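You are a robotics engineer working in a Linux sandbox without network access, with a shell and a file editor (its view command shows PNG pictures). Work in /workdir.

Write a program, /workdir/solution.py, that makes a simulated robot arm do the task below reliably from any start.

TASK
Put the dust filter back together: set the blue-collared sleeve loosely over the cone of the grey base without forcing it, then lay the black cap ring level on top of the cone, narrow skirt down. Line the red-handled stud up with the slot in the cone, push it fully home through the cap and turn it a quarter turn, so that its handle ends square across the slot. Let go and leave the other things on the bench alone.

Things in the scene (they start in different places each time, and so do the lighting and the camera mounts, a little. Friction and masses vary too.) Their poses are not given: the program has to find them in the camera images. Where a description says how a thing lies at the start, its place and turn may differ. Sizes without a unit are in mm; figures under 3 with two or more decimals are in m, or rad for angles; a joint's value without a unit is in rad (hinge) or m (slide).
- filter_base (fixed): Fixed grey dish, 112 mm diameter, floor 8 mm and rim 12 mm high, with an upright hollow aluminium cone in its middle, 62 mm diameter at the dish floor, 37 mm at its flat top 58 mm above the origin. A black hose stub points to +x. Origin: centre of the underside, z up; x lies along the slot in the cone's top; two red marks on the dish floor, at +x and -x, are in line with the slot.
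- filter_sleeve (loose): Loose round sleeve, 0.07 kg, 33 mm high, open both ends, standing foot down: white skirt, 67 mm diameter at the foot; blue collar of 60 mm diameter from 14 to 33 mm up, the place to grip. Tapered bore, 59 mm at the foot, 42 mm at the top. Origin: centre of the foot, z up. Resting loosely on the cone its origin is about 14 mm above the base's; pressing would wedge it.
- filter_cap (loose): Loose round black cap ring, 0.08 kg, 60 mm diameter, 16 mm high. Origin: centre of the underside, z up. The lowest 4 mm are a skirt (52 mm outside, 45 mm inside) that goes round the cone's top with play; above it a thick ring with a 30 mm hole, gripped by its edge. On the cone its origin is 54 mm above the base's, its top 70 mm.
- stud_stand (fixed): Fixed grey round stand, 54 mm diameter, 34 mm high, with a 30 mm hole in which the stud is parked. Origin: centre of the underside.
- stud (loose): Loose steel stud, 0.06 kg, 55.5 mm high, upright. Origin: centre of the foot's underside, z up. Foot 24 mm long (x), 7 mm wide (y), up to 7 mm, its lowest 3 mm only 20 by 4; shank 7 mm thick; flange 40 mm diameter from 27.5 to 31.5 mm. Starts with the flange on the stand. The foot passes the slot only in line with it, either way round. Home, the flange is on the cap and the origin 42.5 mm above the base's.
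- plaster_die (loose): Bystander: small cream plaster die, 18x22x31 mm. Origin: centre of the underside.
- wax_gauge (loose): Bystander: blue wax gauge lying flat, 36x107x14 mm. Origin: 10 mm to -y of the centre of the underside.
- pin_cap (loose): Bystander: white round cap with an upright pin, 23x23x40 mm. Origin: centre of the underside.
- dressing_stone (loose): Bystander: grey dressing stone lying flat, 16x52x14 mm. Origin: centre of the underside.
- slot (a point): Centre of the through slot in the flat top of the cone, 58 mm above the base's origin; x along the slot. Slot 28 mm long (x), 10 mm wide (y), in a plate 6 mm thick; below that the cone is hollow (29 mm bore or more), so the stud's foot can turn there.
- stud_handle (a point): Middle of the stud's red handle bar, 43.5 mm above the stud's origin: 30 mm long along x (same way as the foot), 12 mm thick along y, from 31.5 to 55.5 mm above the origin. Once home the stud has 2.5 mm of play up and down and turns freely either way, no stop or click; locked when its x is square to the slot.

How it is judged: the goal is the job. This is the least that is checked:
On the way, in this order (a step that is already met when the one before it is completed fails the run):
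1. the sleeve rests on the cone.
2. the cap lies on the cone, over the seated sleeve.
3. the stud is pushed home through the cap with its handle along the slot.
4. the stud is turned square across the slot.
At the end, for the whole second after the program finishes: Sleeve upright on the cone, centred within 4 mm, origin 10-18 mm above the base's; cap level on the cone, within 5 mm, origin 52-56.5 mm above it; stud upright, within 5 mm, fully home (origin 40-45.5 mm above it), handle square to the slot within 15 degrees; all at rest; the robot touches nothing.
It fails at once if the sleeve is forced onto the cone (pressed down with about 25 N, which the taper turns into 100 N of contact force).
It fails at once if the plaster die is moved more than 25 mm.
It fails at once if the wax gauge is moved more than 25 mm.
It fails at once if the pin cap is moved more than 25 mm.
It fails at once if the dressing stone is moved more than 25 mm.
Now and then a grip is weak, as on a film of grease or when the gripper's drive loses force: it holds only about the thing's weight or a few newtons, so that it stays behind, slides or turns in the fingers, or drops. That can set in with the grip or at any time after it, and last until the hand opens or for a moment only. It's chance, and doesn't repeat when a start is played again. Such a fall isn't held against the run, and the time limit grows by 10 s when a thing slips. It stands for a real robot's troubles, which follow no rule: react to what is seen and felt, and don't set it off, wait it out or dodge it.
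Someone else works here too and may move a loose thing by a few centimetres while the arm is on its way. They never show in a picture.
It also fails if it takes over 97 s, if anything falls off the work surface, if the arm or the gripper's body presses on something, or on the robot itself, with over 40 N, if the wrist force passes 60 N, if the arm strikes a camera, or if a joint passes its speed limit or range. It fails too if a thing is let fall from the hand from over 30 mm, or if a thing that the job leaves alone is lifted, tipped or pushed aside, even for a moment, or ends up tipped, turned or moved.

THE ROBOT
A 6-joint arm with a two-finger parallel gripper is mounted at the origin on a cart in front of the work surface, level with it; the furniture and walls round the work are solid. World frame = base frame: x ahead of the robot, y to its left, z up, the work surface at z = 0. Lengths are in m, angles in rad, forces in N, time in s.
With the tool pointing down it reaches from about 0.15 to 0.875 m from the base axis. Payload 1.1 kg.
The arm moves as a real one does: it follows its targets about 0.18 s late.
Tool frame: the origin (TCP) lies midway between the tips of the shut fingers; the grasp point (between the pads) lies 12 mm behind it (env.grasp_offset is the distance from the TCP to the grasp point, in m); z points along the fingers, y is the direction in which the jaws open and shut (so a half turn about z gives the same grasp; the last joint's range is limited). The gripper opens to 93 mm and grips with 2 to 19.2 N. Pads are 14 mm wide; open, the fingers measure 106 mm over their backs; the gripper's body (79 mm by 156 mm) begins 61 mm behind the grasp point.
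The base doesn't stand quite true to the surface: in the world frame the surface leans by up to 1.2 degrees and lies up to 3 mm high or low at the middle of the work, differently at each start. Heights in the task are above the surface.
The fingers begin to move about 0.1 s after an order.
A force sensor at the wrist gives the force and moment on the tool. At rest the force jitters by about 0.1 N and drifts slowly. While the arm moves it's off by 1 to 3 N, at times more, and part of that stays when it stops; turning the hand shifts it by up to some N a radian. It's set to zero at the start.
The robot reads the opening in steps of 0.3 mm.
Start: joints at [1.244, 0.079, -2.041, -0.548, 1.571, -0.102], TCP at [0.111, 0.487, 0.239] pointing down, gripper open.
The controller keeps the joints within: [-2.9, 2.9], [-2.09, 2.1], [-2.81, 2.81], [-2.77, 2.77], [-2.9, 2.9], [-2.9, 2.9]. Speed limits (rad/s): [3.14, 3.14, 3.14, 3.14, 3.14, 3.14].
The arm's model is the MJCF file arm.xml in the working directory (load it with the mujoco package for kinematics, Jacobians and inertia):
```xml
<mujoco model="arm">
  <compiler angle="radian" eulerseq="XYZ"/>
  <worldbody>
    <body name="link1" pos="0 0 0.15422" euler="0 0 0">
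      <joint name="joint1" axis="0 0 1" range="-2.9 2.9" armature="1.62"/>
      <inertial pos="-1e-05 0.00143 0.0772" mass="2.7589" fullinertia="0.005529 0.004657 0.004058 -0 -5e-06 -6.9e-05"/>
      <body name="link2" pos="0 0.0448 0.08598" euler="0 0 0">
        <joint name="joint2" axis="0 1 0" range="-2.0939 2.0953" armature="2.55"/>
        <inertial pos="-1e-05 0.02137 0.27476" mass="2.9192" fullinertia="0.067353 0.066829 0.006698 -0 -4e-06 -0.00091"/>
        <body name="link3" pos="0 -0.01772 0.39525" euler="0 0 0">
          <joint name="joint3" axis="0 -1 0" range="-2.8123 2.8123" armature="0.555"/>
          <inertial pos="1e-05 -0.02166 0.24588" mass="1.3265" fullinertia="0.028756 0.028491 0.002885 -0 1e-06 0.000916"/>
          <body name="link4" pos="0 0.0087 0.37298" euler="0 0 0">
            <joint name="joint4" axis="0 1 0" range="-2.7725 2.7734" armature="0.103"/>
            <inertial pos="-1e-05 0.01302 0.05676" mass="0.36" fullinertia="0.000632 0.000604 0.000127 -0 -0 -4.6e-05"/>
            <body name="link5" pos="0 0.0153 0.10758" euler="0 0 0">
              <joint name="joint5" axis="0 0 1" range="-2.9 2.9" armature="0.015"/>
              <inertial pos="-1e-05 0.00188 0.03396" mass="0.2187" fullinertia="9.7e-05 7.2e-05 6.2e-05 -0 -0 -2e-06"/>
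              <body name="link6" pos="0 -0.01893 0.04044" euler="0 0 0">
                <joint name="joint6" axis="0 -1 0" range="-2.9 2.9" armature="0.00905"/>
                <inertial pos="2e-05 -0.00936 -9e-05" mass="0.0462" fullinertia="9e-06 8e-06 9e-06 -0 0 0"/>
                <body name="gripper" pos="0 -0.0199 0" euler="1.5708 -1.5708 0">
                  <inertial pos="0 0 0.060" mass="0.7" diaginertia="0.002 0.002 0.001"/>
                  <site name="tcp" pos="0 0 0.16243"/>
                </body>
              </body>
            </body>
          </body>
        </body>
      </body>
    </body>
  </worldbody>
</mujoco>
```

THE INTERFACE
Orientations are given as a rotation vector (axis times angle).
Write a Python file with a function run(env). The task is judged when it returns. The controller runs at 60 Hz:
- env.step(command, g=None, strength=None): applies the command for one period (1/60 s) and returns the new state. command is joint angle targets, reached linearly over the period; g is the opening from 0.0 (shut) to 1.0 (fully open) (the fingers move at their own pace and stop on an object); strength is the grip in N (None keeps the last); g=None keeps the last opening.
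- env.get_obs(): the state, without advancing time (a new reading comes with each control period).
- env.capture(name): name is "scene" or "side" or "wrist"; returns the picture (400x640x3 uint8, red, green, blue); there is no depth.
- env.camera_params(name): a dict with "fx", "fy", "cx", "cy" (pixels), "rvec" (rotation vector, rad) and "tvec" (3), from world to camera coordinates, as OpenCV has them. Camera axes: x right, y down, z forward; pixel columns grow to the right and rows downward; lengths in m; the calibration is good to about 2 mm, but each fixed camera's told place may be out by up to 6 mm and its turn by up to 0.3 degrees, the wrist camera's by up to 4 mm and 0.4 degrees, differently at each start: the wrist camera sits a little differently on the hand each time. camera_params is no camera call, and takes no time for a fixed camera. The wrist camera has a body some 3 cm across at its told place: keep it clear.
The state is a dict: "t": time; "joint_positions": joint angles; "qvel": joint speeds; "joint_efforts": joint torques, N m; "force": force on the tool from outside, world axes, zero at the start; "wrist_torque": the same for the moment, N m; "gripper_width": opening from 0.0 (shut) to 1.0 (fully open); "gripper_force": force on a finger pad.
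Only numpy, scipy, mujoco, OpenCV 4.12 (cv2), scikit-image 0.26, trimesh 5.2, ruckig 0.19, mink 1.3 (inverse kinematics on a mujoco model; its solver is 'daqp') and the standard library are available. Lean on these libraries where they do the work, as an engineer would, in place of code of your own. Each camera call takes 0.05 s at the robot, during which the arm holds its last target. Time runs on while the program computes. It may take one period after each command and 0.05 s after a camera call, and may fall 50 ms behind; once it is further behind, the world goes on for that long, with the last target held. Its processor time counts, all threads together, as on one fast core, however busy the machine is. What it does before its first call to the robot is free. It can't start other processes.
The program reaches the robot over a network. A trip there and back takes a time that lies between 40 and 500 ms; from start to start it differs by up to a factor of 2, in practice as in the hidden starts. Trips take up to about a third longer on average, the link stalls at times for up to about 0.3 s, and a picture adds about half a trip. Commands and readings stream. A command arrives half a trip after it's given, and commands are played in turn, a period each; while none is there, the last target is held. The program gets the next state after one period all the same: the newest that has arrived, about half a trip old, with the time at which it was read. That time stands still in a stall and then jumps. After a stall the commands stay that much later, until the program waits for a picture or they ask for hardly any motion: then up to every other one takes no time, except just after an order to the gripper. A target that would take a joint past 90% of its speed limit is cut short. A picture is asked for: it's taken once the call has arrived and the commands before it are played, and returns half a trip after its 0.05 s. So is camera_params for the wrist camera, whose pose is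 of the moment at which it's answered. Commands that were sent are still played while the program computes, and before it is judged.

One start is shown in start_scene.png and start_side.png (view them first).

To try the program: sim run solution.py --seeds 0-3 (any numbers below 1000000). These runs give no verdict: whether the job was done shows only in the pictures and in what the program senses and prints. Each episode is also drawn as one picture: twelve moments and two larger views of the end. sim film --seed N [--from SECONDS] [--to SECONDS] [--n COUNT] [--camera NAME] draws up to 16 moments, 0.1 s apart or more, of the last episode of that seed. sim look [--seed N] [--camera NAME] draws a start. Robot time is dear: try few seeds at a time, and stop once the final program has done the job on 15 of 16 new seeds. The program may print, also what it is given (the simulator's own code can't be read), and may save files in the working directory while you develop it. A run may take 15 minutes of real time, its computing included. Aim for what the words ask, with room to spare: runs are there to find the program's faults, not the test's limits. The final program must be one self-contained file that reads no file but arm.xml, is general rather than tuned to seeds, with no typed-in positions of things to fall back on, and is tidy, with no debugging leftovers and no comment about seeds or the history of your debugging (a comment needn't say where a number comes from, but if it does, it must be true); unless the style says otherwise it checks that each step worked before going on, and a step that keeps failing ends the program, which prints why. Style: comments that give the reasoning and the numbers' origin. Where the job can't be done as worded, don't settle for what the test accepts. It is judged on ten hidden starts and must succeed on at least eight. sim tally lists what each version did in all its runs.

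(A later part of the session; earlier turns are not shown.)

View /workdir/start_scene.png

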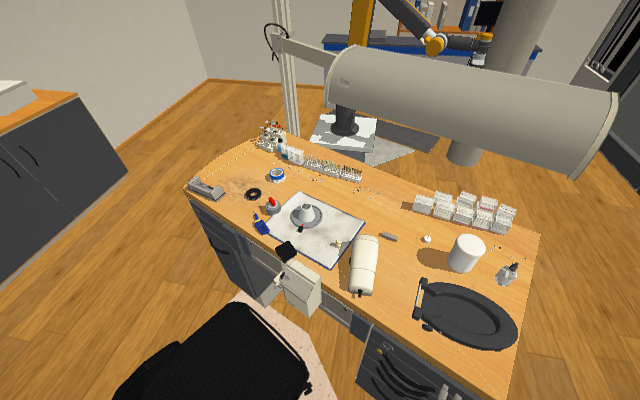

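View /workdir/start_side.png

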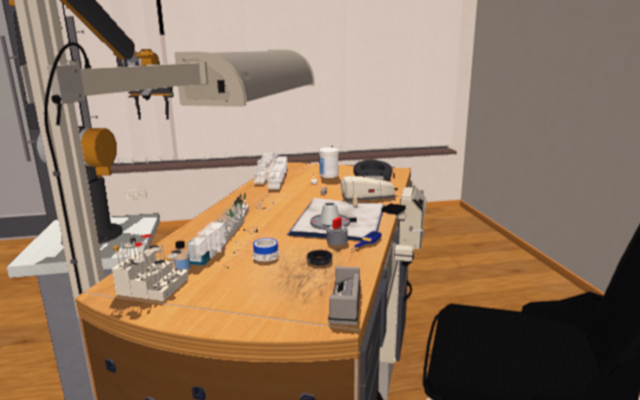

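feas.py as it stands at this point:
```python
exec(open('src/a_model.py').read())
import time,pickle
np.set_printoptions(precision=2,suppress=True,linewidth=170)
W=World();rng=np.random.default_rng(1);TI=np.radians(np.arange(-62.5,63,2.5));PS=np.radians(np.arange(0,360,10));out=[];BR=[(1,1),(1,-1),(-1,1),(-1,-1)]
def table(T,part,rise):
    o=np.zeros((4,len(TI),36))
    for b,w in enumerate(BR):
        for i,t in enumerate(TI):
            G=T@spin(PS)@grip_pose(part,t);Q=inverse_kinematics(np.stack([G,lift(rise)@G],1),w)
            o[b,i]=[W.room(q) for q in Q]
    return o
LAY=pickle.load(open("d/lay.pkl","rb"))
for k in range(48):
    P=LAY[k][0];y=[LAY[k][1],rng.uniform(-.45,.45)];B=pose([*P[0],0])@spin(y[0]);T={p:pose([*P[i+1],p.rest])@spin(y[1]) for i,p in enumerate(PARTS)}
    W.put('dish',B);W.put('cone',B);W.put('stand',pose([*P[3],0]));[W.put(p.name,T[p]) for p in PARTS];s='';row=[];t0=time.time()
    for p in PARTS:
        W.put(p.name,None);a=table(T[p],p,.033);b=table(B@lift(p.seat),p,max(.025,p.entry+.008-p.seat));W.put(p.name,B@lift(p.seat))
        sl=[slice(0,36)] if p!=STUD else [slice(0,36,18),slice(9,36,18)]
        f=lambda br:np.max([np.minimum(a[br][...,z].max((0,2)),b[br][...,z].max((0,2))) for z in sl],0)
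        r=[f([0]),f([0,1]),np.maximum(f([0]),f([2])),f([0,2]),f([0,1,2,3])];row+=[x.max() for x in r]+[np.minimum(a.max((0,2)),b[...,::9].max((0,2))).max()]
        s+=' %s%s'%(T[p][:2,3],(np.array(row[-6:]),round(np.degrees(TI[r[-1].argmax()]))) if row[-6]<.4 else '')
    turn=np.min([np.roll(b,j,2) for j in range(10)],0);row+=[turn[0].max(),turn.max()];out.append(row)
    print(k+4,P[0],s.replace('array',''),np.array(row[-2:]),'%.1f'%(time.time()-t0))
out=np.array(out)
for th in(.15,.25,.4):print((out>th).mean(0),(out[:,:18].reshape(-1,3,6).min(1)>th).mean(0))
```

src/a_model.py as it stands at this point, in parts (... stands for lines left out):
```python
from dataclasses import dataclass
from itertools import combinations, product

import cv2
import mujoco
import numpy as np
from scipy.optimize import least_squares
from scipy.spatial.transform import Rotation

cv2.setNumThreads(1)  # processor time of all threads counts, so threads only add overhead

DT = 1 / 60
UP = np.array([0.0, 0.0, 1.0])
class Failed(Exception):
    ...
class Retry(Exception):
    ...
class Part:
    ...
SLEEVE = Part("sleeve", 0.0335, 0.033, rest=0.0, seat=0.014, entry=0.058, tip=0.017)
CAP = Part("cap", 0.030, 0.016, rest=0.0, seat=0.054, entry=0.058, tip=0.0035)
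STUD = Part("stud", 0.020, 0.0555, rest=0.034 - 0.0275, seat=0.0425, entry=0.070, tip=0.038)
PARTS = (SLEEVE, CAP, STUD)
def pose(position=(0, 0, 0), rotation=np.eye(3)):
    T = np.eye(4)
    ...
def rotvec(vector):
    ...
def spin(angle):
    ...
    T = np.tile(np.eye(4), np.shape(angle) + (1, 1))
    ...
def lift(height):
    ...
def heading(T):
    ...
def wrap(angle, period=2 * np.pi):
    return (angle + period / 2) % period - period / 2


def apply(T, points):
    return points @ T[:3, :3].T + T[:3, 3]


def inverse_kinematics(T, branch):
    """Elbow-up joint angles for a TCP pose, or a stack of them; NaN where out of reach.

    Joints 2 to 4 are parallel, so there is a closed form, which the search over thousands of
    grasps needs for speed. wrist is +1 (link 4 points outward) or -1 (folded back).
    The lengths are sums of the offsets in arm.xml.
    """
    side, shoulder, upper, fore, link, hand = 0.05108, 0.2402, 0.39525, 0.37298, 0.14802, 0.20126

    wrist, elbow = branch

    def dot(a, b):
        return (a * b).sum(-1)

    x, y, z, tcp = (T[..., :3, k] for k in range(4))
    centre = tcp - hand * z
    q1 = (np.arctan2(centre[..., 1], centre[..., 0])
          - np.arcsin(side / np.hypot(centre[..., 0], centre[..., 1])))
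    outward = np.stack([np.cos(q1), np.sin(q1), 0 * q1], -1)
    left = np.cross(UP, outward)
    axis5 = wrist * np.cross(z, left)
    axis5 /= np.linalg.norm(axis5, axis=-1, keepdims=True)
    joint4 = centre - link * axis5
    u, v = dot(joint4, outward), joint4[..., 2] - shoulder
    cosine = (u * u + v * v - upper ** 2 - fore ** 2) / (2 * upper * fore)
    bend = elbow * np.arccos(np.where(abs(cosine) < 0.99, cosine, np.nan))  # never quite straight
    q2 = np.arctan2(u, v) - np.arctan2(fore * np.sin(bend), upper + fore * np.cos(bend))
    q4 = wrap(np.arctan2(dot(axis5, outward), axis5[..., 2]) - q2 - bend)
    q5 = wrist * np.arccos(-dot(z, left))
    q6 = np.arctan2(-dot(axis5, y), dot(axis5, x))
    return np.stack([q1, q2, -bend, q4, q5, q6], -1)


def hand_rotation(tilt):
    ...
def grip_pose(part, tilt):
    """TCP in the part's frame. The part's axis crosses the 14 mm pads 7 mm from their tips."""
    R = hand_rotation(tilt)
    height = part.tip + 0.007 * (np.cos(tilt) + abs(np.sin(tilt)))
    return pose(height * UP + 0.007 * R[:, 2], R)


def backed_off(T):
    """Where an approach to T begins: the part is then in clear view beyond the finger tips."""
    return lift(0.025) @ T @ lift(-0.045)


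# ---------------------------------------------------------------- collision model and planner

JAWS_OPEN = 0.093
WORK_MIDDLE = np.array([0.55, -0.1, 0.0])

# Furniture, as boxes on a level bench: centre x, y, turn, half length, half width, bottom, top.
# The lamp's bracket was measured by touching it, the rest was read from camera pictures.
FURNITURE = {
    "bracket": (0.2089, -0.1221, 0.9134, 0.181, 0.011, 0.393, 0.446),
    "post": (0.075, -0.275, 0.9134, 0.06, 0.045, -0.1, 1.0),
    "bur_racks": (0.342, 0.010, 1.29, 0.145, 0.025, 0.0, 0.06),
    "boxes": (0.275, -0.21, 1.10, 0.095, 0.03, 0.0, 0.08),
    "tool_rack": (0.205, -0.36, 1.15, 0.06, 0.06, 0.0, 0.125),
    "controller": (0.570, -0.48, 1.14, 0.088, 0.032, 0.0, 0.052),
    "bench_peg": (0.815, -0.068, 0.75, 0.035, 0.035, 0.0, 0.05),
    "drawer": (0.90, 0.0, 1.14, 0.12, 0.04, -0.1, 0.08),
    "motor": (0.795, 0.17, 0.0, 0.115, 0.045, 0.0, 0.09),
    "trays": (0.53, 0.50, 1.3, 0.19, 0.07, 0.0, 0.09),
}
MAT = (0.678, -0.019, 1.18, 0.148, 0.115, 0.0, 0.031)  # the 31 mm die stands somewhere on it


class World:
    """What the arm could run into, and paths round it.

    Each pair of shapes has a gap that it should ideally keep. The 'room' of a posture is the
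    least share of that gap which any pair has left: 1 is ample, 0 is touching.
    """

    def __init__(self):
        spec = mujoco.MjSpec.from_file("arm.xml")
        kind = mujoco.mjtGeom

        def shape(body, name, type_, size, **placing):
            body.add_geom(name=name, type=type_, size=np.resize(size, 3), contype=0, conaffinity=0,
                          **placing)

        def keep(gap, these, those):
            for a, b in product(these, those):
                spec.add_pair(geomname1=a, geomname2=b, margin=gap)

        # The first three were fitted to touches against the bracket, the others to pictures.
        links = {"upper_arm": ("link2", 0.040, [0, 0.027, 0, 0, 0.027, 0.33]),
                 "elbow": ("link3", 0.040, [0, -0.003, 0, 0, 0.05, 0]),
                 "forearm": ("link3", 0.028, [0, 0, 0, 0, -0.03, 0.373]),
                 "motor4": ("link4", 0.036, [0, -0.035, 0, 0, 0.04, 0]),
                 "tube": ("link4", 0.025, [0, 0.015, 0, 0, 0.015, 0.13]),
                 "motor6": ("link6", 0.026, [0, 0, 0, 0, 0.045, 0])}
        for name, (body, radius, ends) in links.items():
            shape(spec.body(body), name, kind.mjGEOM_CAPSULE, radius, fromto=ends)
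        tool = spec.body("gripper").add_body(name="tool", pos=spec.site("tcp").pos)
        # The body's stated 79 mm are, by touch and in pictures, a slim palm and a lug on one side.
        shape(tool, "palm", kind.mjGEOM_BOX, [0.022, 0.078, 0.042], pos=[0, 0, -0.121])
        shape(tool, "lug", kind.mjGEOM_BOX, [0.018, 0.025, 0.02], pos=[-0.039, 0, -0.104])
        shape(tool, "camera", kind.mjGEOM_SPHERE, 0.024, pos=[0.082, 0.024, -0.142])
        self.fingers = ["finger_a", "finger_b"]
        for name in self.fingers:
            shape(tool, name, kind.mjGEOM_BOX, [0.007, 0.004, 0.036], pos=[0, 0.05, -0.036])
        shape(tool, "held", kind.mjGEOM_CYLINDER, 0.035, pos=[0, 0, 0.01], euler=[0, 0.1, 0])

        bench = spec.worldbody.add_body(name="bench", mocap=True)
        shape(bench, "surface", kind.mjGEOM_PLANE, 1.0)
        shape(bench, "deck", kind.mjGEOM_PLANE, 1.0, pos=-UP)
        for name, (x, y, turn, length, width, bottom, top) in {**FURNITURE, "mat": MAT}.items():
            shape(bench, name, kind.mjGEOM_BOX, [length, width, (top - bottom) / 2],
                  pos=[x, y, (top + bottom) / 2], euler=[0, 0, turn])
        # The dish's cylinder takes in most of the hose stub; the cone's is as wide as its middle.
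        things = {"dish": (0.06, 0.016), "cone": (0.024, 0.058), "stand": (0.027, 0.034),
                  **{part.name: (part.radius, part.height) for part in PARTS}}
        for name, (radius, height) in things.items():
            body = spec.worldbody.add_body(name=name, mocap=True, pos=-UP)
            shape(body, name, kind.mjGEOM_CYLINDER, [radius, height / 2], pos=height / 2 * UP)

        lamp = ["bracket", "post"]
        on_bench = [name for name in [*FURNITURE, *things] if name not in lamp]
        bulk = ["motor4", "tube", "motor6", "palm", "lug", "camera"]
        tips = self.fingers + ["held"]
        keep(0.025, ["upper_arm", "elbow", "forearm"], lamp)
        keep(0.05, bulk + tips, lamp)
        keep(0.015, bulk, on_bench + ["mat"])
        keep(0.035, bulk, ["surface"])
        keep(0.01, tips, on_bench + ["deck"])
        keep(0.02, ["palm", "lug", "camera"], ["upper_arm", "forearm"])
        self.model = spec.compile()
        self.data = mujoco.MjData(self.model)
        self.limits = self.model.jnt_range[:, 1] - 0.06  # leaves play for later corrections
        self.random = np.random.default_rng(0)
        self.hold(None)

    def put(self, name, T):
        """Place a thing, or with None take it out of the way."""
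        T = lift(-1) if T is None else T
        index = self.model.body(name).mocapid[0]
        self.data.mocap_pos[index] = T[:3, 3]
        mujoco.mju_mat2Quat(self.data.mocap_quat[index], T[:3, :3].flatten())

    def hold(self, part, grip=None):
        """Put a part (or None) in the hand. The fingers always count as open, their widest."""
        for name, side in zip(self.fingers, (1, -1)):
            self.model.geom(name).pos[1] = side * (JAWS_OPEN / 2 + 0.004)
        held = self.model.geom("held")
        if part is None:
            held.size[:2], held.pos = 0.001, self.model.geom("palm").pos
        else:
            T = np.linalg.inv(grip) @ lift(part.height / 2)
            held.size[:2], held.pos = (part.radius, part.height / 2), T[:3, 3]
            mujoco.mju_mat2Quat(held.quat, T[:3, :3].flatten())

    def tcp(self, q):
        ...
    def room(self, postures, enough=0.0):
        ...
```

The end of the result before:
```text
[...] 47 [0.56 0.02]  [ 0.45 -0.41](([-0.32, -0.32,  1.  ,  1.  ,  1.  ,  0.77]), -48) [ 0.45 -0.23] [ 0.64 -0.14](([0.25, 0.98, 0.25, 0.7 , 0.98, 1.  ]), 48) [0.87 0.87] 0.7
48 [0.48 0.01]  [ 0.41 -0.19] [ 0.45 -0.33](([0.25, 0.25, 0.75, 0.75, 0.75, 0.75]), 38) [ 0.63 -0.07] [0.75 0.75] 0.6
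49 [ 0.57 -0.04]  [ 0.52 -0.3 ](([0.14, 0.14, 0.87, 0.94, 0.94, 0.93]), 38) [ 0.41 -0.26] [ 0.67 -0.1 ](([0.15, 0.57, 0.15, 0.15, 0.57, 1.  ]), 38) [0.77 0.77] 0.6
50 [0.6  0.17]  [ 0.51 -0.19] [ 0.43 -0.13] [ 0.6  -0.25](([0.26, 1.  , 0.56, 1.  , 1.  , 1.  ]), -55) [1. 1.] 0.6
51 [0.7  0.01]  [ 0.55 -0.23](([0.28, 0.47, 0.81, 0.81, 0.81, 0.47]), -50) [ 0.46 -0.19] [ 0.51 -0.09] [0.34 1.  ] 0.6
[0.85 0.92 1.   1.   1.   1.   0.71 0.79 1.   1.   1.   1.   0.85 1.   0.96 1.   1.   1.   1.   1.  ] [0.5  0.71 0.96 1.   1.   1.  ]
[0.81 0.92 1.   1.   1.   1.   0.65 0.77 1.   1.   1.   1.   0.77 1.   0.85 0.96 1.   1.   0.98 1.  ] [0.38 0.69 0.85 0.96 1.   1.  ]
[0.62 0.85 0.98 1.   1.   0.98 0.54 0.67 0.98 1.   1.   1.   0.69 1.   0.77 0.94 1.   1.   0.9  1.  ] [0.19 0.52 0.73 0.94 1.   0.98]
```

```bash
cd /workdir; python - <<'E'
s=open('src/a_model.py').read()
s=s.replace('from scipy.optimize','from ruckig import InputParameter, Ruckig, Synchronization, Trajectory\nfrom scipy.optimize')
s=s.replace('''    """Elbow-up joint angles for a TCP pose, or a stack of them; NaN where out of reach.

    Joints 2 to 4 are parallel, so there is a closed form, which the search over thousands of
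    grasps needs for speed. wrist is +1 (link 4 points outward) or -1 (folded back).
    The lengths are sums of the offsets in arm.xml.
''','''    """Joint angles for a TCP pose, or a stack of them; NaN where out of reach.

    Joints 2 to 4 are parallel, so there is a closed form. Unlike an iterative solver it gives
    each branch, and fast enough to try thousands of grasps. The lengths are sums of the
    offsets in arm.xml.
''')
s=s.replace('def inverse_kinematics(','''# (wrist, elbow): link 4 points outward (1) or is folded back (-1); the elbow is up (1) or down.
BRANCHES = list(product((1, -1), repeat=2))


def branch_of(q):
    return np.sign(q[4]), -np.sign(q[2])


def inverse_kinematics(''')
a=s.index('def backed_off');b=s.index('# ------',a);s=s[:a]+s[b:]
s=s.replace('''    "trays"''','''    "jar": (0.725, 0.46, 0.0, 0.05, 0.05, 0.0, 0.135),
    "trays"''')
s=s.replace('''        self.fingers = ["finger_a", "finger_b"]
        for name in self.fingers:
            shape(tool, name, kind.mjGEOM_BOX, [0.007, 0.004, 0.036], pos=[0, 0.05, -0.036])
''','''        for name, y in ("finger_a", 0.05), ("finger_b", -0.05):  # open, which is their widest
            shape(tool, name, kind.mjGEOM_BOX, [0.007, 0.004, 0.036], pos=[0, y, -0.036])
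        # Compiled off-centre and turned, or MuJoCo would ignore the pose that hold() gives it.
''')
s=s.replace(''' The fingers always count as open, their widest."""
        for name, side in zip(self.fingers, (1, -1)):
            self.model.geom(name).pos[1] = side * (JAWS_OPEN / 2 + 0.004)
''','"""\n')
a=s.index('        lamp = [');b=s.index('        self.model = spec')
s=s[:a]+'''        gauge = spec.worldbody.add_body(name="gauge", mocap=True, pos=-UP)
        shape(gauge, "gauge", kind.mjGEOM_BOX, [0.07, 0.02, 0.008], pos=0.008 * UP)

        lamp = ["bracket", "post"]
        on_bench = [name for name in [*FURNITURE, *things, "gauge"] if name not in lamp]
        arm = ["upper_arm", "elbow", "forearm"]
        hand = ["palm", "lug", "camera"]
        wrist = ["motor4", "tube", "motor6"]
        tips = ["finger_a", "finger_b", "held"]
        keep(0.025, arm, lamp + on_bench + ["mat", "surface"])
        keep(0.05, wrist + hand + tips, lamp)
        keep(0.025, wrist, on_bench + ["mat", "deck"])
        keep(0.015, hand, on_bench + ["mat", "deck"])
        keep(0.04, wrist + hand, ["surface"])
        keep(0.01, tips, on_bench + ["deck"])
        keep(0.002, tips[:2], ["surface"])
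        keep(0.02, hand, ["upper_arm", "forearm"])
'''+s[b:]
s=s.replace('''        self.random = np.random.default_rng(0)
''','')
s=s.replace('''        shape(bench, "deck", kind.mjGEOM_PLANE, 1.0, pos=-UP)
''','''        shape(spec.worldbody.add_body(name="deck", mocap=True, pos=-UP), "deck",
              kind.mjGEOM_PLANE, 1.0)  # a raised floor, put in while travelling
''')
s=s.replace('''        self.hold(None)
''','''        self.places = {"bench": pose()}
        self.hold(None)
''').replace('''        T = lift(-1) if T''','''        self.places[name] = T
        T = lift(-1) if T''').replace('''        held = self.model.geom("held")
''','''        self.grip = grip
        held = self.model.geom("held")
''').replace('What the arm could run into, and paths round it.','What the arm could run into.').replace('collision model and planner','collision model')
open('src/a_model.py','w').write(s)
E
cat > src/b_plan.py <<'E'


# ---------------------------------------------------------------- paths and grasps

JOINT_SPEED = np.array([1.2, 1.0, 1.7, 2.2, 2.2, 2.3])  # rad/s, under 3/4 of the limit
LEVER = np.array([0.7, 0.7, 0.5, 0.25, 0.2, 0.09])      # m that the hand moves per rad of a joint
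TILTS = np.radians(np.arange(-60, 61, 2.5))
LEAST_ROOM = 0.3  # 7.5 mm from the bracket, whose place is known to about 2 mm after the survey
CLEAR = 0.036     # straight rise after gripping: the stud's foot is 27.5 mm deep in its stand


def travel_time(a, b):
    return (abs(a - b) / JOINT_SPEED).max(-1)


class Route:
    """A collision-free path between two postures, by RRT-Connect and then shortening."""

    def __init__(self, world, start, goal):
        self.world, self.start, self.goal = world, start, goal
        self.random = np.random.default_rng(0)
        self.needed = self.least_upright = -1.0

    def plan(self):
        world, ends = self.world, (self.start, self.goal)
        # The deck keeps the fingers, and what they hold, above the die and the flat bystanders.
        world.put("deck", world.places["bench"] @ lift(0.028))
        try:
            self.needed = min(0.6, world.room(ends, -np.inf) - 0.05)
            # A part carried level lands the right way up if it slips.
            if world.grip is not None and self.start[4] * self.goal[4] > 0:
                self.least_upright = min(map(self.upright, ends)) - 0.05
            return self.shorten(self.search())
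        finally:
            world.put("deck", None)

    def upright(self, q):
        return self.world.tcp(q)[2, :3] @ self.world.grip[2, :3]

    def free(self, a, b):
        line = np.linspace(a, b, int(np.linalg.norm((b - a) * LEVER) / 0.008) + 2)[::-1]
        if self.least_upright > -1 and any(self.upright(q) < self.least_upright for q in line[::8]):
            return False
        return all(self.world.room(line[k::4], self.needed) >= self.needed for k in (0, 2, 1, 3))

    def samples(self):
        """Clear postures with the hand over the bench, on the wrist branches of the two ends."""
        grip = self.world.grip
        for _ in range(150):
            R = hand_rotation(self.random.uniform(-1, 1)) if grip is None else grip[:3, :3]
            T = spin(self.random.uniform(-np.pi, np.pi, 24)) @ pose(rotation=R)
            T[:, :3, 3] = self.random.uniform([0.4, -0.4, 0.06], [0.82, 0.32, 0.25], (24, 3))
            branch = np.sign(self.random.choice([self.start[4], self.goal[4]])), self.random.choice([1, -1])
            for q in inverse_kinematics(T, branch):
                if self.world.room(q) >= self.needed:
                    yield q

    def search(self):
        if self.free(self.start, self.goal):
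            return [self.start, self.goal]

        def grow(tree, target):
            """A tree is a list of paths from its root. Returns the one that got nearest."""
            tips = np.array([path[-1] for path in tree])
            path = tree[np.linalg.norm((tips - target) * LEVER, axis=1).argmin()]
            steps = int(np.linalg.norm((target - path[-1]) * LEVER) / 0.08) + 2
            for q in np.linspace(path[-1], target, steps)[1:]:
                if not self.free(path[-1], q):
                    break
                path = path + [q]
                tree.append(path)
            return path

        trees = [[self.start]], [[self.goal]]
        for turn, sample in enumerate(self.samples()):
            one = grow(trees[turn % 2], sample)
            other = grow(trees[1 - turn % 2], one[-1])
            if np.allclose(one[-1], other[-1]):
                path = one + other[-2::-1]
                return path[::-1] if turn % 2 else path
        raise Retry("no clear path was found")

    def shorten(self, path):
        """Drop the corners that can be skipped, and pull the others toward the straight line."""
        for _ in range(4):
            kept, i = [path[0]], 0
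            while i < len(path) - 1:
                i = next(j for j in range(len(path) - 1, i, -1)
                         if j == i + 1 or self.free(path[i], path[j]))
                kept.append(path[i])
            path = kept
            for _, i in product(range(5), range(1, len(path) - 1)):
                a, corner, b = path[i - 1:i + 2]
                share = travel_time(a, corner) / (travel_time(a, corner) + travel_time(corner, b))
                q = corner + self.random.random(6) ** 2 * (a + share * (b - a) - corner)
                if self.free(a, q) and self.free(q, b):
                    path[i] = q
        return path


@dataclass
class Stance:
    """One way for the arm to hold a part at some place."""
    turn: float    # of the hand about the part's axis
    tilt: float
    q: np.ndarray  # the posture at the top of the straight way down
    cost: float


def stances(world, part, T, turns, tilt, rise):
    """The ways to hold the part at T that have room there and up to `rise` above."""
    low = T @ spin(turns) @ grip_pose(part, tilt)
    line = np.stack([lift(h) @ low for h in (0, rise / 2, rise)], 1)
    found = []
    for branch in BRANCHES:
        postures = inverse_kinematics(line, branch)
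        for k in np.flatnonzero((abs(postures) < world.limits - 0.04).all((1, 2))):
            room = world.room(postures[k], LEAST_ROOM)
            if room >= LEAST_ROOM:
                found.append(Stance(turns[k], tilt, postures[k, -1], 6 * (1 - room) ** 2))
    return found


def tilt_cost(tilt):
    """Upright hands are best, and the camera, which leans 0.32 rad itself, should look down."""
    return 0.7 * tilt ** 2 + 0.7 * (tilt + 0.32) ** 2


def travel_cost(a, b):
    """Roughly the seconds from a to b.

    The upper arm is level with the bracket at 1.03 rad. To get from above it to below it the
    arm must go round the bracket's end, which it clears with the first joint at 0.2 rad.
    """
    crosses = (a[1] > 1.03) != (b[1] > 1.03) and max(a[0], b[0]) < 0.2
    return travel_time(a, b) + 2.0 * crosses


def hand_turns(part):
    """A ring can be gripped from any side, the handle by its flats or by its ends."""
    return np.radians(np.arange(0, 360, 90 if part is STUD else 10))


def by_the_ends(turn):
    return abs(np.sin(turn)) > 0.5


def hover(part):
    """Height above its seat at which a part is lined up: 10 mm short of going on."""
    return max(part.entry + 0.010 - part.seat, 0.022)


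def free_sweep(world, T, grip, branch, angle):
    """How much of `angle` the stud at T can be turned without letting go."""
    steps = np.linspace(0, angle, 13)
    reached = 0.0
    for step in steps:
        hand = T @ spin(step) @ grip
        # The hand must also be able to rise off the handle wherever it stops.
        if world.room(inverse_kinematics(np.stack([hand, lift(0.025) @ hand]), branch)) < LEAST_ROOM:
            break
        reached = step
    return reached


def choose_set_down(world, part, base, tilt, q, ends):
    """The best stance over the base with this grip, and its cost when coming from q."""
    seat = base @ lift(part.seat)
    turns = hand_turns(part)
    if part is STUD:
        turns = turns[by_the_ends(turns) == ends]
    options = stances(world, part, seat, turns, tilt, hover(part))
    if part is STUD:
        for option in options:
            sweep = max(abs(free_sweep(world, seat @ spin(option.turn), grip_pose(part, tilt),
                                       branch_of(option.q), angle)) for angle in (QUARTER, -QUARTER))
            option.cost += 2.0 * (sweep < QUARTER - 0.01)  # a second grip would be needed
    return options
E
python - <<'E'
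s=open('/workdir/src/b_plan.py').read()
s=s.replace('''def choose_set_down(world, part, base, tilt, q, ends):
    """The best stance over the base with this grip, and its cost when coming from q."""
    seat = base @ lift(part.seat)
    turns = hand_turns(part)
    if part is STUD:
        turns = turns[by_the_ends(turns) == ends]
    options = stances(world, part, seat, turns, tilt, hover(part))
''','''def set_downs(world, part, base, tilt):
    """The stances in which the part can be fitted."""
    seat = base @ lift(part.seat)
    options = stances(world, part, seat, hand_turns(part), tilt, hover(part))
''').replace('LEAST_ROOM = ','QUARTER = np.pi / 2\nLEAST_ROOM = ',1)
s+='''

def choose_grasp(world, part, T, base, q):
    """The cheapest pair of stances to pick the part up at T and to fit it, with one tilt."""
    def cost(pair):
        pick, place = pair
        flips = pick.q[4] * place.q[4] < 0  # the part would be tipped on its side on the way
        return (pick.cost + place.cost + tilt_cost(pick.tilt) + 3.0 * flips
                + 0.3 * travel_cost(q, pick.q) + 0.6 * travel_cost(pick.q, place.q)
                + 1.0 * (part is STUD and by_the_ends(pick.turn)))  # the flats square it up better

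    pairs = []
    for tilt in TILTS:
        picks = stances(world, part, T, hand_turns(part), tilt, CLEAR)
        if picks:
            picks = sorted(picks, key=lambda pick: pick.cost + 0.3 * travel_cost(q, pick.q))[:8]
            pairs += [(pick, place) for pick, place in product(picks, set_downs(world, part, base, tilt))
                      if part is not STUD or by_the_ends(pick.turn) == by_the_ends(place.turn)]
    if not pairs:
        raise Retry(f"the arm has no room to grip the {part.name} and fit it")
    return min(pairs, key=cost)


def choose_regrip(world, T, slot, q):
    """A stance at the half-turned stud, and the turn that it allows toward square to the slot."""
    short = wrap(slot + QUARTER - heading(T), np.pi)
    options = []
    for tilt in TILTS[::2]:
        for stance in stances(world, STUD, T, hand_turns(STUD), tilt, 0.025):
            sweep = free_sweep(world, T @ spin(stance.turn), grip_pose(STUD, tilt),
                               branch_of(stance.q), short)
            if sweep:
                options.append((stance.cost + tilt_cost(tilt) + 0.5 * travel_cost(q, stance.q)
                                + 4 * (sweep != short) + 4 * abs(short - sweep), stance))
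    if not options:
        raise Retry("the arm has no room to turn the stud")
    return min(options, key=lambda option: option[0])[1]
'''
open('/workdir/src/b_plan.py','w').write(s)
E
cat > feas2.py <<'E'
exec(open('src/a_model.py').read()+open('src/b_plan.py').read())
import time,pickle,sys
np.set_printoptions(precision=2,suppress=True,linewidth=170)
W=World();rng=np.random.default_rng(1)
for x,y,z,a,t in [(.64,-.22,.22,-.3,0),(.55,-.29,.14,-1.9,0),(.55,-.18,.13,-.5,.4),(.64,-.05,.14,-.5,.35),(.62,-.02,.14,1.9,-.5),(.6,.0,.14,2.1,-.6)]:
    q0=inverse_kinematics(pose([x,y,z])@spin(a)@pose(rotation=hand_rotation(t)),(1,1));print(q0,W.room(q0))
LAY=pickle.load(open("d/lay.pkl","rb"))
def go(a,b):
    t=time.time()
    try:p=Route(W,a,b).plan()
    except Retry: return ' FAIL%.1f'%(time.time()-t)+str(a)+str(b)
    return ' %d/%.1f/%.2f'%(len(p)-1,sum(travel_time(u,v)+.4 for u,v in zip(p,p[1:])),time.time()-t)
for k in range(48):
    P=LAY[k][0];y=[LAY[k][1],rng.uniform(-.45,.45)];B=pose([*P[0],0])@spin(y[0]);T={p:pose([*P[i+1],p.rest])@spin(y[1]) for i,p in enumerate(PARTS)}
    W.put('dish',B);W.put('cone',B);W.put('stand',pose([*P[3],0]));[W.put(p.name,T[p]) for p in PARTS];s='';q=q0
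    for p in PARTS:
        W.put(p.name,None);t=time.time();a,b=choose_grasp(W,p,T[p],B,q);s+=' | %3d %s c%.1f,%.1f (%.2f)'%(np.degrees(a.tilt),''.join('+-'[int(v<0)] for v in branch_of(a.q)+branch_of(b.q)),a.cost,b.cost,time.time()-t)
        W.put(p.name,T[p]);s+=go(q,a.q);W.put(p.name,None);W.hold(p,grip_pose(p,a.tilt));s+=go(a.q,b.q);W.hold(None);W.put(p.name,B@lift(p.seat));q=b.q
    print(k+4,s)
E
python feas2.py
```

```text
[-0.41  0.51 -1.52 -0.46  1.57 -0.11] 1.0
[-0.57  0.5  -1.78 -0.72  1.57  1.33] 1.0
[-0.42  0.55 -1.6  -0.18  1.6   0.08] 1.0
[-0.19  0.64 -1.43 -0.17  1.68  0.29] 1.0
[-0.25  0.57 -1.62 -0.33  1.98 -2.21] 1.0
[-0.23  0.58 -1.57 -0.14  1.99 -2.42] 1.0
4  |  40 -+-+ c0.0,0.6 (0.13) FAIL0.3[-0.23  0.58 -1.57 -0.14  1.99 -2.42][-0.91  1.23 -0.74  2.64 -2.26 -1.41] 2/1.4/0.12 | -27 ++++ c0.7,0.2 (0.17) 3/3.4/0.16 3/1.6/0.02 |  25 ++++ c0.6,0.2 (0.18) 2/1.3/0.01 2/1.7/0.01
5  | -40 ++++ c0.1,0.7 (0.14) 1/0.7/0.00 2/1.1/0.01 | -47 -+-+ c1.0,0.0 (0.12) 5/4.5/0.17 FAIL0.1[-0.68  1.34 -0.59  2.64 -2.39  1.76][ 0.14  1.26 -0.62  2.67 -0.75 -1.78] |  29 -+++ c0.0,2.1 (0.07) 3/1.8/0.10 3/2.8/0.04
6  |  22 ++++ c0.3,0.1 (0.18) 1/1.2/0.00 3/2.1/0.02 | -40 -+-+ c0.1,0.0 (0.15) 3/3.6/0.04 FAIL0.1[-0.44  1.3  -0.64  2.67 -0.88 -1.73][ 0.24  0.75 -1.48  2.04 -1.01 -2.31] | -32 ++++ c1.5,0.0 (0.14) 2/2.2/0.02 4/3.4/0.03
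7  |  25 ++++ c1.1,0.4 (0.15) 2/1.3/0.01 2/1.2/0.01 |  45 ++++ c0.6,0.0 (0.10) 2/1.4/0.02 2/1.8/0.01 |  27 ++++ c2.8,2.5 (0.07) 2/1.5/0.02 2/1.3/0.01
8  |  29 -+-+ c0.0,0.0 (0.16) 2/2.5/0.01 2/1.3/0.01 | -29 ++++ c1.6,0.2 (0.16) 2/2.1/0.02 3/2.1/0.03 |  42 ++++ c0.2,0.2 (0.14) 3/2.2/0.04 2/1.0/0.01
9  | -52 -+-+ c0.5,0.8 (0.15) 2/2.0/0.02 2/1.1/0.01 | -45 -+-+ c1.0,0.0 (0.10) FAIL0.1[ 0.17  1.03 -0.96  2.13 -0.83 -2.36][-0.35  1.25 -0.77  2.58 -0.79 -1.72] 2/1.2/0.05 |  52 +-+- c0.2,2.0 (0.08) 2/1.9/0.01 2/1.0/0.01
10  |  25 ++++ c0.4,0.2 (0.15) 1/1.0/0.00 2/1.6/0.01 |  45 ++++ c0.9,0.5 (0.10) 2/1.1/0.01 2/1.3/0.01 |  29 -+++ c0.0,2.0 (0.05) 4/3.7/0.08 3/2.8/0.04
11  |  27 -+-+ c0.2,0.5 (0.12) 2/2.4/0.01 5/3.1/0.12 | -45 -+-+ c0.6,0.0 (0.14) 2/1.8/0.09 1/0.8/0.00 |  14 ++++ c1.1,0.2 (0.15) 3/2.6/0.05 2/1.1/0.01
12  |  10 ++++ c0.3,0.0 (0.26) 1/1.2/0.00 2/1.4/0.02 | -17 ++++ c1.2,0.0 (0.20) 2/1.9/0.01 2/1.3/0.01 |  42 ++++ c0.6,0.0 (0.25) 2/2.1/0.01 3/2.2/0.02
13  | -22 ++++ c0.0,0.0 (0.24) 1/0.6/0.00 2/2.4/0.01 |  42 ++++ c0.2,0.0 (0.15) 2/1.8/0.03 2/1.5/0.01 |  47 +-++ c0.4,0.0 (0.21) 2/2.2/0.03 4/3.9/0.05
14  | -35 ++++ c0.0,0.5 (0.17) 1/0.7/0.00 2/1.1/0.01 | -35 -+-+ c0.2,1.9 (0.12) 3/3.1/0.08 FAIL0.1[-0.38  1.35 -0.43  2.65 -1.02 -2.09][ 0.08  1.18 -0.69  2.61 -1.   -2.  ] |  25 ++++ c2.2,0.6 (0.08) 2/2.5/0.03 2/1.0/0.01
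15  |  27 ++++ c0.3,1.3 (0.13) 1/1.5/0.00 2/1.6/0.01 | -27 -+-+ c0.0,0.0 (0.12) 2/2.5/0.02 1/0.8/0.00 | -32 ++++ c0.2,3.1 (0.13) 3/5.0/0.03 2/1.0/0.01
16  | -27 ++++ c0.0,1.0 (0.15) 1/0.7/0.00 2/1.1/0.01 |  35 ++++ c0.2,0.2 (0.13) 2/1.7/0.01 2/1.3/0.02 |  25 ++++ c0.1,0.3 (0.17) 2/1.3/0.01 2/1.0/0.01
17  |  40 ++-+ c0.0,0.0 (0.11) 1/1.4/0.00 4/4.0/0.27 | -42 -+-+ c1.3,0.0 (0.14) 2/1.9/0.04 2/1.3/0.05 |  20 ++++ c0.4,2.7 (0.10) 4/4.2/0.13 2/1.1/0.01
18  |  29 -+-+ c0.1,0.2 (0.13) 2/2.6/0.03 2/1.6/0.01 | -40 -+-+ c0.1,0.0 (0.11) 3/3.2/0.06 FAIL0.1[-0.56  1.25 -0.77  2.66 -0.87 -1.62][ 0.17  1.11 -0.8   2.44 -0.96 -2.16] |  22 ++++ c0.4,2.3 (0.14) 2/2.0/0.06 2/1.0/0.01
19  | -35 -+-+ c0.2,0.0 (0.15) 1/1.9/0.00 2/1.2/0.01 |  37 -+-+ c0.0,0.0 (0.17) 5/3.7/0.12 FAIL0.1[-0.61  1.3  -0.57  2.62 -2.19 -1.2 ][ 0.2   0.93 -1.21  2.36 -0.95  1.22] |  55 -+-+ c1.2,2.0 (0.17) 2/2.1/0.02 2/1.2/0.01
20  |  29 ++++ c0.1,0.3 (0.21) 1/1.1/0.00 2/1.3/0.01 | -45 -+-+ c0.6,0.0 (0.20) FAIL0.3[-0.24  0.63 -1.59 -0.17  1.78  0.38][-0.85  1.32 -0.6   2.62 -2.34  1.82] FAIL0.1[-0.85  1.32 -0.6   2.62 -2.34  1.82][-0.28  0.7  -1.49  1.79 -1.9   2.79] |  45 +-++ c2.6,0.5 (0.06) 3/4.0/0.03 2/2.1/0.04
21  | -29 ++++ c0.0,0.0 (0.24) 1/0.6/0.00 3/2.8/0.03 | -42 -+-+ c0.6,0.0 (0.10) 4/4.1/0.16 4/2.8/0.09 |  37 ++++ c0.8,0.0 (0.20) 2/2.0/0.02 2/1.9/0.01
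Traceback (most recent call last):
  File "/workdir/feas2.py", line 17, in <module>
    W.put(p.name,None);t=time.time();a,b=choose_grasp(W,p,T[p],B,q);s+=' | %3d %s c%.1f,%.1f (%.2f)'%(np.degrees(a.tilt),''.join('+-'[int(v<0)] for v in branch_of(a.q)+branch_of(b.q)),a.cost,b.cost,time.time()-t)
                                         ~~~~~~~~~~~~^^^^^^^^^^^^^^
  File "<string>", line 470, in choose_grasp
Retry: the arm has no room to grip the stud and fit it
```

```bash
cd /workdir; python - <<'E'
s=open('src/b_plan.py').read()
a=s.index('    def samples');b=s.index('    def search')
s=s[:a]+'''    def samples(self):
        """Clear postures with the hand over the bench, on the wrist branches of the two ends.

        The passages at the bracket are narrow but run along the first joint, so variations of
        the end postures, swung about that joint, are mixed in.
        """
        random, grip = self.random, self.world.grip
        for _, end in product(range(300), (self.start, self.goal)):
            R = hand_rotation(random.uniform(-1, 1)) if grip is None else grip[:3, :3]
            T = spin(random.uniform(-np.pi, np.pi, 12)) @ pose(rotation=R)
            T[:, :3, 3] = random.uniform([0.4, -0.4, 0.05], [0.82, 0.32, 0.22], (12, 3))
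            anywhere = inverse_kinematics(T, (np.sign(end[4]), random.choice([1, -1])))
            swung = end + random.normal(0, random.uniform(0, 0.08), (4, 6)) / LEVER
            swung[:, 0] = random.uniform(min(self.start[0], self.goal[0]), 0.4, 4)
            for q in [*swung, *anywhere]:
                if self.free(q, q):
                    yield q

'''+s[b:]
s=s.replace('world.limits - 0.04','world.limits - 0.03')
open('src/b_plan.py','w').write(s)
s=open('src/a_model.py').read()
s=s.replace("- 0.06  # leaves play for later corrections","- 0.03")
open('src/a_model.py','w').write(s)
s=open('feas2.py').read()
s=s.replace("t=time.time();a,b=choose_grasp(W,p,T[p],B,q);","t=time.time()\n        try:a,b=choose_grasp(W,p,T[p],B,q)\n        except Retry: s+=' NOGRASP'+str(np.array(y));continue\n        ")
open('feas2.py','w').write(s)
E
python feas2.py
```

```text
[-0.41  0.51 -1.52 -0.46  1.57 -0.11] 1.0
[-0.57  0.5  -1.78 -0.72  1.57  1.33] 1.0
[-0.42  0.55 -1.6  -0.18  1.6   0.08] 1.0
[-0.19  0.64 -1.43 -0.17  1.68  0.29] 1.0
[-0.25  0.57 -1.62 -0.33  1.98 -2.21] 1.0
[-0.23  0.58 -1.57 -0.14  1.99 -2.42] 1.0
Traceback (most recent call last):
  File "/workdir/feas2.py", line 21, in <module>
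    W.put(p.name,T[p]);s+=go(q,a.q);W.put(p.name,None);W.hold(p,grip_pose(p,a.tilt));s+=go(a.q,b.q);W.hold(None);W.put(p.name,B@lift(p.seat));q=b.q
                          ~~^^^^^^^
  File "/workdir/feas2.py", line 10, in go
    try:p=Route(W,a,b).plan()
          ~~~~~~~~~~~~~~~~~^^
  File "<string>", line 308, in plan
  File "<string>", line 356, in search
  File "<string>", line 336, in samples
  File "<string>", line 316, in free
ValueError: cannot convert float NaN to integer
```

```bash
cd /workdir; sed -i 's/                if self.free(q, q):/                if self.world.room(q) >= self.needed and self.free(q, q):/' src/b_plan.py; python feas2.py
```

```text
[-0.41  0.51 -1.52 -0.46  1.57 -0.11] 1.0
[-0.57  0.5  -1.78 -0.72  1.57  1.33] 1.0
[-0.42  0.55 -1.6  -0.18  1.6   0.08] 1.0
[-0.19  0.64 -1.43 -0.17  1.68  0.29] 1.0
[-0.25  0.57 -1.62 -0.33  1.98 -2.21] 1.0
[-0.23  0.58 -1.57 -0.14  1.99 -2.42] 1.0
4  |  37 -+-+ c0.0,0.0 (0.13) 4/4.2/0.15 2/1.4/0.04 | -27 ++++ c0.7,0.2 (0.21) 4/3.6/0.08 2/1.2/0.02 |  25 ++++ c0.6,0.2 (0.22) 2/1.3/0.01 2/1.6/0.02
5  | -37 ++++ c0.1,0.6 (0.17) 1/0.7/0.00 2/1.1/0.01 | -40 -+-+ c0.1,0.0 (0.15) 6/5.1/0.33 FAIL0.5[-0.65  1.33 -0.55  2.69 -2.26  1.78][ 0.1   1.25 -0.61  2.71 -0.89 -1.8 ] |  29 -+++ c0.0,2.1 (0.06) 3/1.8/0.02 5/3.8/0.12
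6  |  22 ++++ c0.3,0.1 (0.22) 1/1.2/0.00 3/2.4/0.02 | -29 -+-+ c0.0,0.0 (0.16) 4/3.8/0.05 FAIL0.5[-0.49  1.28 -0.63  2.71 -1.06 -1.76][ 0.21  0.84 -1.32  2.29 -1.11 -2.1 ] | -32 ++++ c1.5,0.0 (0.14) 3/2.8/0.03 4/3.6/0.04
7  |  25 ++++ c1.1,0.4 (0.17) 2/1.3/0.01 3/1.8/0.02 |  45 ++++ c0.6,0.0 (0.11) 2/1.3/0.01 3/2.3/0.02 |  27 ++++ c2.8,2.5 (0.08) 3/1.9/0.02 2/1.3/0.01
8  |  29 -+-+ c0.0,0.0 (0.15) 2/2.5/0.02 3/1.7/0.01 | -37 -+-+ c0.7,0.0 (0.16) FAIL0.5[ 0.15  0.8  -1.31  2.19 -1.24  0.65][-0.84  1.21 -0.91  2.7  -2.22  1.39] FAIL0.4[-0.84  1.21 -0.91  2.7  -2.22  1.39][ 0.25  1.08 -0.98  2.61 -0.92 -1.64] |  42 ++++ c0.2,0.2 (0.17) 2/2.0/0.02 2/1.0/0.01
9  | -52 -+-+ c0.5,0.8 (0.17) 2/2.1/0.01 2/1.1/0.01 |  32 -+-+ c0.0,0.0 (0.16) 4/5.1/0.53 4/3.0/0.15 |  52 +-+- c0.2,2.0 (0.09) 1/1.5/0.00 2/1.0/0.01
10  |  25 ++++ c0.4,0.2 (0.16) 1/1.0/0.00 2/1.6/0.01 |  45 ++++ c0.9,0.5 (0.11) 2/1.1/0.01 2/1.3/0.01 |  29 -+++ c0.0,2.0 (0.06) 4/4.2/0.07 3/3.1/0.03
11  |  29 -+-+ c0.0,0.1 (0.19) 2/2.4/0.02 5/3.5/0.45 | -37 -+-+ c0.0,0.0 (0.19) 2/1.8/0.01 1/0.9/0.00 |  14 ++++ c1.1,0.2 (0.20) 4/3.8/0.06 2/1.2/0.01
12  |  10 ++++ c0.3,0.0 (0.29) 1/1.2/0.00 2/1.3/0.02 | -17 ++++ c1.2,0.0 (0.26) 2/1.9/0.02 2/1.3/0.02 |  42 ++++ c0.6,0.0 (0.22) 2/2.1/0.01 4/2.9/0.05
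13  | -22 ++++ c0.0,0.0 (0.25) 1/0.6/0.00 3/2.5/0.03 |  42 ++++ c0.2,0.0 (0.16) 2/1.8/0.01 2/1.5/0.02 |  47 +-++ c0.4,0.0 (0.18) 2/2.2/0.02 4/3.7/0.06
14  | -35 ++++ c0.0,0.5 (0.18) 1/0.7/0.00 2/1.1/0.01 | -35 -+-+ c0.2,1.9 (0.14) 4/3.6/0.17 2/1.3/0.02 |  25 ++++ c2.2,0.6 (0.07) 3/2.9/0.06 2/1.0/0.01
15  |  27 ++++ c0.3,1.3 (0.14) 1/1.5/0.00 2/1.4/0.01 | -27 -+-+ c0.0,0.0 (0.12) 3/3.2/0.06 1/0.8/0.00 | -32 ++++ c0.2,3.1 (0.12) 3/2.9/0.13 2/1.0/0.01
16  | -27 ++++ c0.0,1.0 (0.16) 1/0.7/0.00 2/1.1/0.01 |  35 ++++ c0.2,0.2 (0.12) 2/1.8/0.01 2/1.3/0.01 |  25 ++++ c0.1,0.3 (0.16) 2/1.3/0.01 2/1.0/0.01
17  | -45 +++- c0.2,2.0 (0.12) 1/0.9/0.00 4/3.4/0.45 | -35 -+-+ c1.4,0.0 (0.15) 1/1.7/0.00 2/1.2/0.02 |  20 ++++ c0.4,2.7 (0.10) 3/2.7/0.06 2/1.1/0.01
18  |  29 -+-+ c0.1,0.2 (0.13) 2/2.6/0.02 3/1.9/0.03 | -40 -+-+ c0.1,0.0 (0.16) 4/3.3/0.12 3/1.9/0.43 |  22 ++++ c0.4,2.3 (0.13) 4/2.8/0.05 2/1.0/0.01
19  | -35 -+-+ c0.2,0.0 (0.15) 1/1.9/0.00 2/1.2/0.02 |  32 -+-+ c0.0,0.0 (0.13) 7/4.3/0.25 6/3.9/0.13 |  55 -+-+ c1.2,2.0 (0.13) 3/2.4/0.02 2/1.2/0.01
20  |  29 ++++ c0.1,0.3 (0.15) 1/1.1/0.00 2/1.3/0.01 | -45 -+-+ c0.6,0.0 (0.15) 6/5.0/0.09 6/4.0/0.23 |  45 +-++ c2.6,0.5 (0.05) 3/3.1/0.10 3/2.4/0.03
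21  | -29 ++++ c0.0,0.0 (0.20) 1/0.6/0.00 3/2.6/0.03 | -42 -+-+ c0.6,0.0 (0.10) 3/3.6/0.16 3/2.4/0.13 |  37 ++++ c0.8,0.0 (0.20) 2/2.1/0.02 3/2.3/0.02
22  |  29 -+-+ c0.1,0.1 (0.14) 3/2.9/0.03 4/2.7/0.04 | -50 -+-+ c1.6,0.0 (0.14) 2/1.9/0.22 2/1.2/0.03 NOGRASP[ 0.22 -0.27]
23  |  27 ++++ c0.0,0.0 (0.16) 1/1.2/0.00 2/1.5/0.01 |  22 -+-+ c0.8,0.0 (0.11) 3/2.9/0.03 3/2.3/0.03 | -32 ++++ c2.5,0.0 (0.12) 3/2.8/0.08 2/1.2/0.01
24  | -14 -+-+ c0.0,0.0 (0.18) 3/4.5/0.06 3/2.0/0.04 |  37 ++++ c0.1,0.0 (0.15) 3/2.6/0.03 2/1.5/0.02 |  42 ++++ c0.3,0.2 (0.20) 2/1.1/0.01 2/1.0/0.01
25  | -50 -+-+ c0.3,0.0 (0.14) 3/3.3/0.07 2/1.2/0.03 | -50 -+-+ c1.6,0.0 (0.12) 2/1.2/0.02 2/1.2/0.01 |  17 ++++ c0.0,0.0 (0.16) 3/2.6/0.04 2/1.0/0.01
26  | -50 ++++ c0.2,0.7 (0.14) 1/0.8/0.00 4/3.7/0.20 | -29 -+-+ c0.0,0.0 (0.16) 5/4.1/0.10 1/0.8/0.00 |  50 +-+- c0.0,2.0 (0.07) 1/1.5/0.00 2/1.1/0.02
27  |  17 ++++ c0.4,0.2 (0.19) 1/1.1/0.00 2/1.5/0.02 |  25 -+-+ c1.0,0.0 (0.11) 3/2.6/0.03 3/2.0/0.03 | -25 ++++ c2.2,0.7 (0.21) 3/3.2/0.04 2/1.7/0.04
28  | -25 -+-+ c0.0,0.0 (0.18) 4/3.5/0.06 FAIL0.4[-0.53  1.26 -0.57  2.69 -1.17 -2.03][ 0.23  0.84 -1.23  2.26 -1.35 -2.65] | -40 -+-+ c0.6,0.0 (0.17) 2/1.4/0.01 2/1.0/0.01 | -45 +-++ c1.2,0.0 (0.17) 2/2.8/0.03 4/3.8/0.15
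29  | -42 -+-+ c0.3,0.3 (0.17) 4/4.2/0.81 5/3.7/0.31 | -42 ++++ c0.3,0.1 (0.12) 3/2.7/0.02 3/2.5/0.04 |  47 +-++ c1.5,2.1 (0.06) 2/2.8/0.02 3/2.7/0.05
30  |  25 -+-+ c0.0,0.0 (0.16) 2/2.4/0.01 2/1.3/0.01 | -22 -+-+ c0.0,0.0 (0.16) 3/2.3/0.02 3/2.1/0.02 |  32 ++++ c0.1,0.0 (0.25) 2/2.1/0.03 2/1.2/0.01
31  | -50 -+-+ c0.5,0.0 (0.17) 4/4.2/0.79 2/1.2/0.02 | -45 ++++ c0.6,0.6 (0.13) 5/4.7/0.13 4/3.8/0.09 |  47 +-+- c0.1,2.0 (0.07) 4/3.1/0.10 2/1.1/0.02
32  |  50 ++++ c0.7,0.0 (0.18) 1/1.6/0.00 3/2.0/0.03 | -42 -+-+ c0.3,0.0 (0.17) 3/3.3/0.13 3/1.8/0.35 |  57 -+-+ c0.7,2.4 (0.07) 2/2.3/0.02 2/1.1/0.01
33  | -20 -+-+ c0.0,0.0 (0.18) 5/4.7/0.07 3/1.9/0.03 |  32 ++++ c0.4,0.0 (0.14) 3/2.6/0.04 2/1.4/0.02 | -27 ++++ c0.0,0.0 (0.34) 2/1.8/0.01 3/2.3/0.03
34  |  47 ++++ c0.6,0.0 (0.16) 1/1.6/0.00 2/1.5/0.01 | -42 -+-+ c0.4,0.0 (0.17) 2/3.0/0.06 4/2.1/0.06 |  25 -+-+ c0.0,3.7 (0.05) 3/1.9/0.02 3/2.2/0.31
35  | -29 ++++ c0.0,2.0 (0.16) 1/0.8/0.00 2/1.2/0.01 | -40 ++++ c0.4,1.0 (0.12) 1/0.7/0.00 2/1.2/0.01 |  59 +-+- c0.7,2.0 (0.07) 3/3.3/0.05 2/1.3/0.01
36  | -37 -+-+ c0.0,0.1 (0.15) 4/4.0/0.51 FAIL0.6[-0.69  1.28 -0.53  2.59 -2.16  2.09][-0.29  0.65 -1.57  1.9  -1.86  2.74] |  25 -+-+ c0.3,0.1 (0.18) 2/2.1/0.01 2/1.0/0.01 |  20 ++-+ c0.3,2.5 (0.07) 2/2.2/0.02 2/2.2/0.02
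37  | -45 -+-+ c0.0,0.0 (0.17) 3/3.5/0.10 3/2.0/0.21 | -40 -+-+ c0.7,0.1 (0.19) 3/3.3/0.02 2/1.2/0.03 | -40 ++++ c0.2,2.3 (0.17) 2/2.3/0.02 5/4.1/0.08
38  | -50 -+-+ c0.6,0.0 (0.20) 3/3.3/0.05 4/2.2/0.03 | -40 -+-+ c0.1,0.0 (0.18) 3/2.0/0.12 2/1.6/0.28 |  40 ++++ c0.1,1.8 (0.17) 2/2.1/0.01 2/1.0/0.01
39  | -27 ++++ c0.5,0.5 (0.19) 1/2.5/0.00 3/2.0/0.06 | -25 -+-+ c0.0,0.0 (0.17) 4/4.2/0.08 3/2.0/0.26 |  27 -+-+ c0.0,2.0 (0.16) 4/2.5/0.04 FAIL0.6[-0.33  1.28 -0.38  2.67 -1.87 -0.64][ 0.12  0.79 -1.22  2.28 -1.34  0.47]
40  |  27 -+-+ c0.0,0.6 (0.14) 3/2.9/0.03 2/1.1/0.01 |  22 -+-+ c1.0,0.5 (0.12) 5/3.3/0.38 6/3.8/0.16 |  35 ++++ c0.0,2.0 (0.09) 2/2.2/0.01 2/1.0/0.01
41  |  20 -+-+ c0.3,0.0 (0.16) 2/2.5/0.02 2/1.5/0.02 | -42 ++++ c0.7,0.0 (0.13) 3/4.3/0.05 4/3.5/0.09 |  22 ++++ c0.0,0.0 (0.20) 4/2.7/0.04 2/1.3/0.01
42  | -50 -+-+ c0.2,0.0 (0.13) 3/3.3/0.05 2/1.1/0.02 | -40 ++++ c2.8,1.3 (0.14) 3/3.4/0.11 2/1.4/0.04 |  32 ++++ c1.4,0.4 (0.09) 2/1.6/0.01 2/1.1/0.01
43  |  29 ++++ c0.7,1.0 (0.15) 2/1.4/0.01 2/1.6/0.01 |  37 ++++ c0.0,0.2 (0.13) 1/0.8/0.00 2/1.3/0.01 |  27 ++++ c0.4,0.2 (0.15) 1/0.7/0.00 2/1.0/0.01
44  | -35 -+-+ c0.1,0.0 (0.16) 1/1.9/0.00 3/2.0/0.03 | -37 -+-+ c1.7,0.0 (0.17) 2/1.1/0.01 2/1.1/0.01 | -29 ++++ c0.0,0.3 (0.22) 2/3.0/0.02 2/1.1/0.01
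45  | -42 -+-+ c0.1,0.0 (0.18) 1/1.9/0.00 3/2.1/0.06 | -27 -+-+ c0.0,0.0 (0.15) 1/0.9/0.00 1/0.9/0.00 |  22 ++++ c1.7,0.1 (0.11) 3/4.0/0.03 2/1.1/0.01
46  | -45 -+-+ c0.5,0.0 (0.18) 2/3.1/0.03 5/3.3/0.25 | -40 ++++ c0.1,0.6 (0.12) 5/4.3/0.11 2/1.4/0.03 | -50 ++++ c0.1,2.1 (0.11) 3/3.0/0.02 4/3.5/0.27
47  | -42 -+-+ c0.3,0.0 (0.15) 3/3.2/0.07 4/2.4/0.27 | -45 -+-+ c1.2,0.0 (0.18) 2/2.6/0.03 2/1.3/0.02 |  47 +-++ c0.3,0.0 (0.09) 3/2.5/0.04 3/2.9/0.07
48  | -42 ++++ c0.0,0.0 (0.16) 1/0.8/0.00 5/4.2/0.06 | -37 -+-+ c0.4,0.0 (0.14) 4/5.0/0.10 FAIL0.5[-0.51  1.24 -0.8   2.71 -0.92 -1.5 ][ 0.15  0.78 -1.46  2.17 -0.98 -2.06] | -47 -+-+ c1.2,2.0 (0.21) 2/1.4/0.01 3/1.6/0.03
49  |  42 -+-+ c0.0,0.1 (0.12) 4/3.9/0.15 4/3.2/0.23 |  32 ++++ c0.0,0.0 (0.17) 1/1.8/0.00 1/0.7/0.00 NOGRASP[0.4  0.01]
50  | -25 ++++ c0.0,0.0 (0.24) 1/0.7/0.00 3/2.9/0.03 |  27 -+-+ c0.5,0.0 (0.15) 3/2.9/0.04 2/1.3/0.02 | -17 -+-+ c1.0,3.2 (0.10) 4/2.9/0.05 FAIL0.3[-0.51  1.23 -0.51  2.71 -1.72  2.64][ 0.15  1.05 -0.74  2.63 -1.68  2.78]
51  | -50 -+-+ c0.4,0.0 (0.16) 5/4.8/0.48 2/1.2/0.02 | -45 -+-+ c2.6,0.0 (0.14) 2/1.3/0.02 2/1.3/0.01 |  47 +++- c0.7,2.0 (0.09) 3/4.4/0.13 3/2.6/0.10
```

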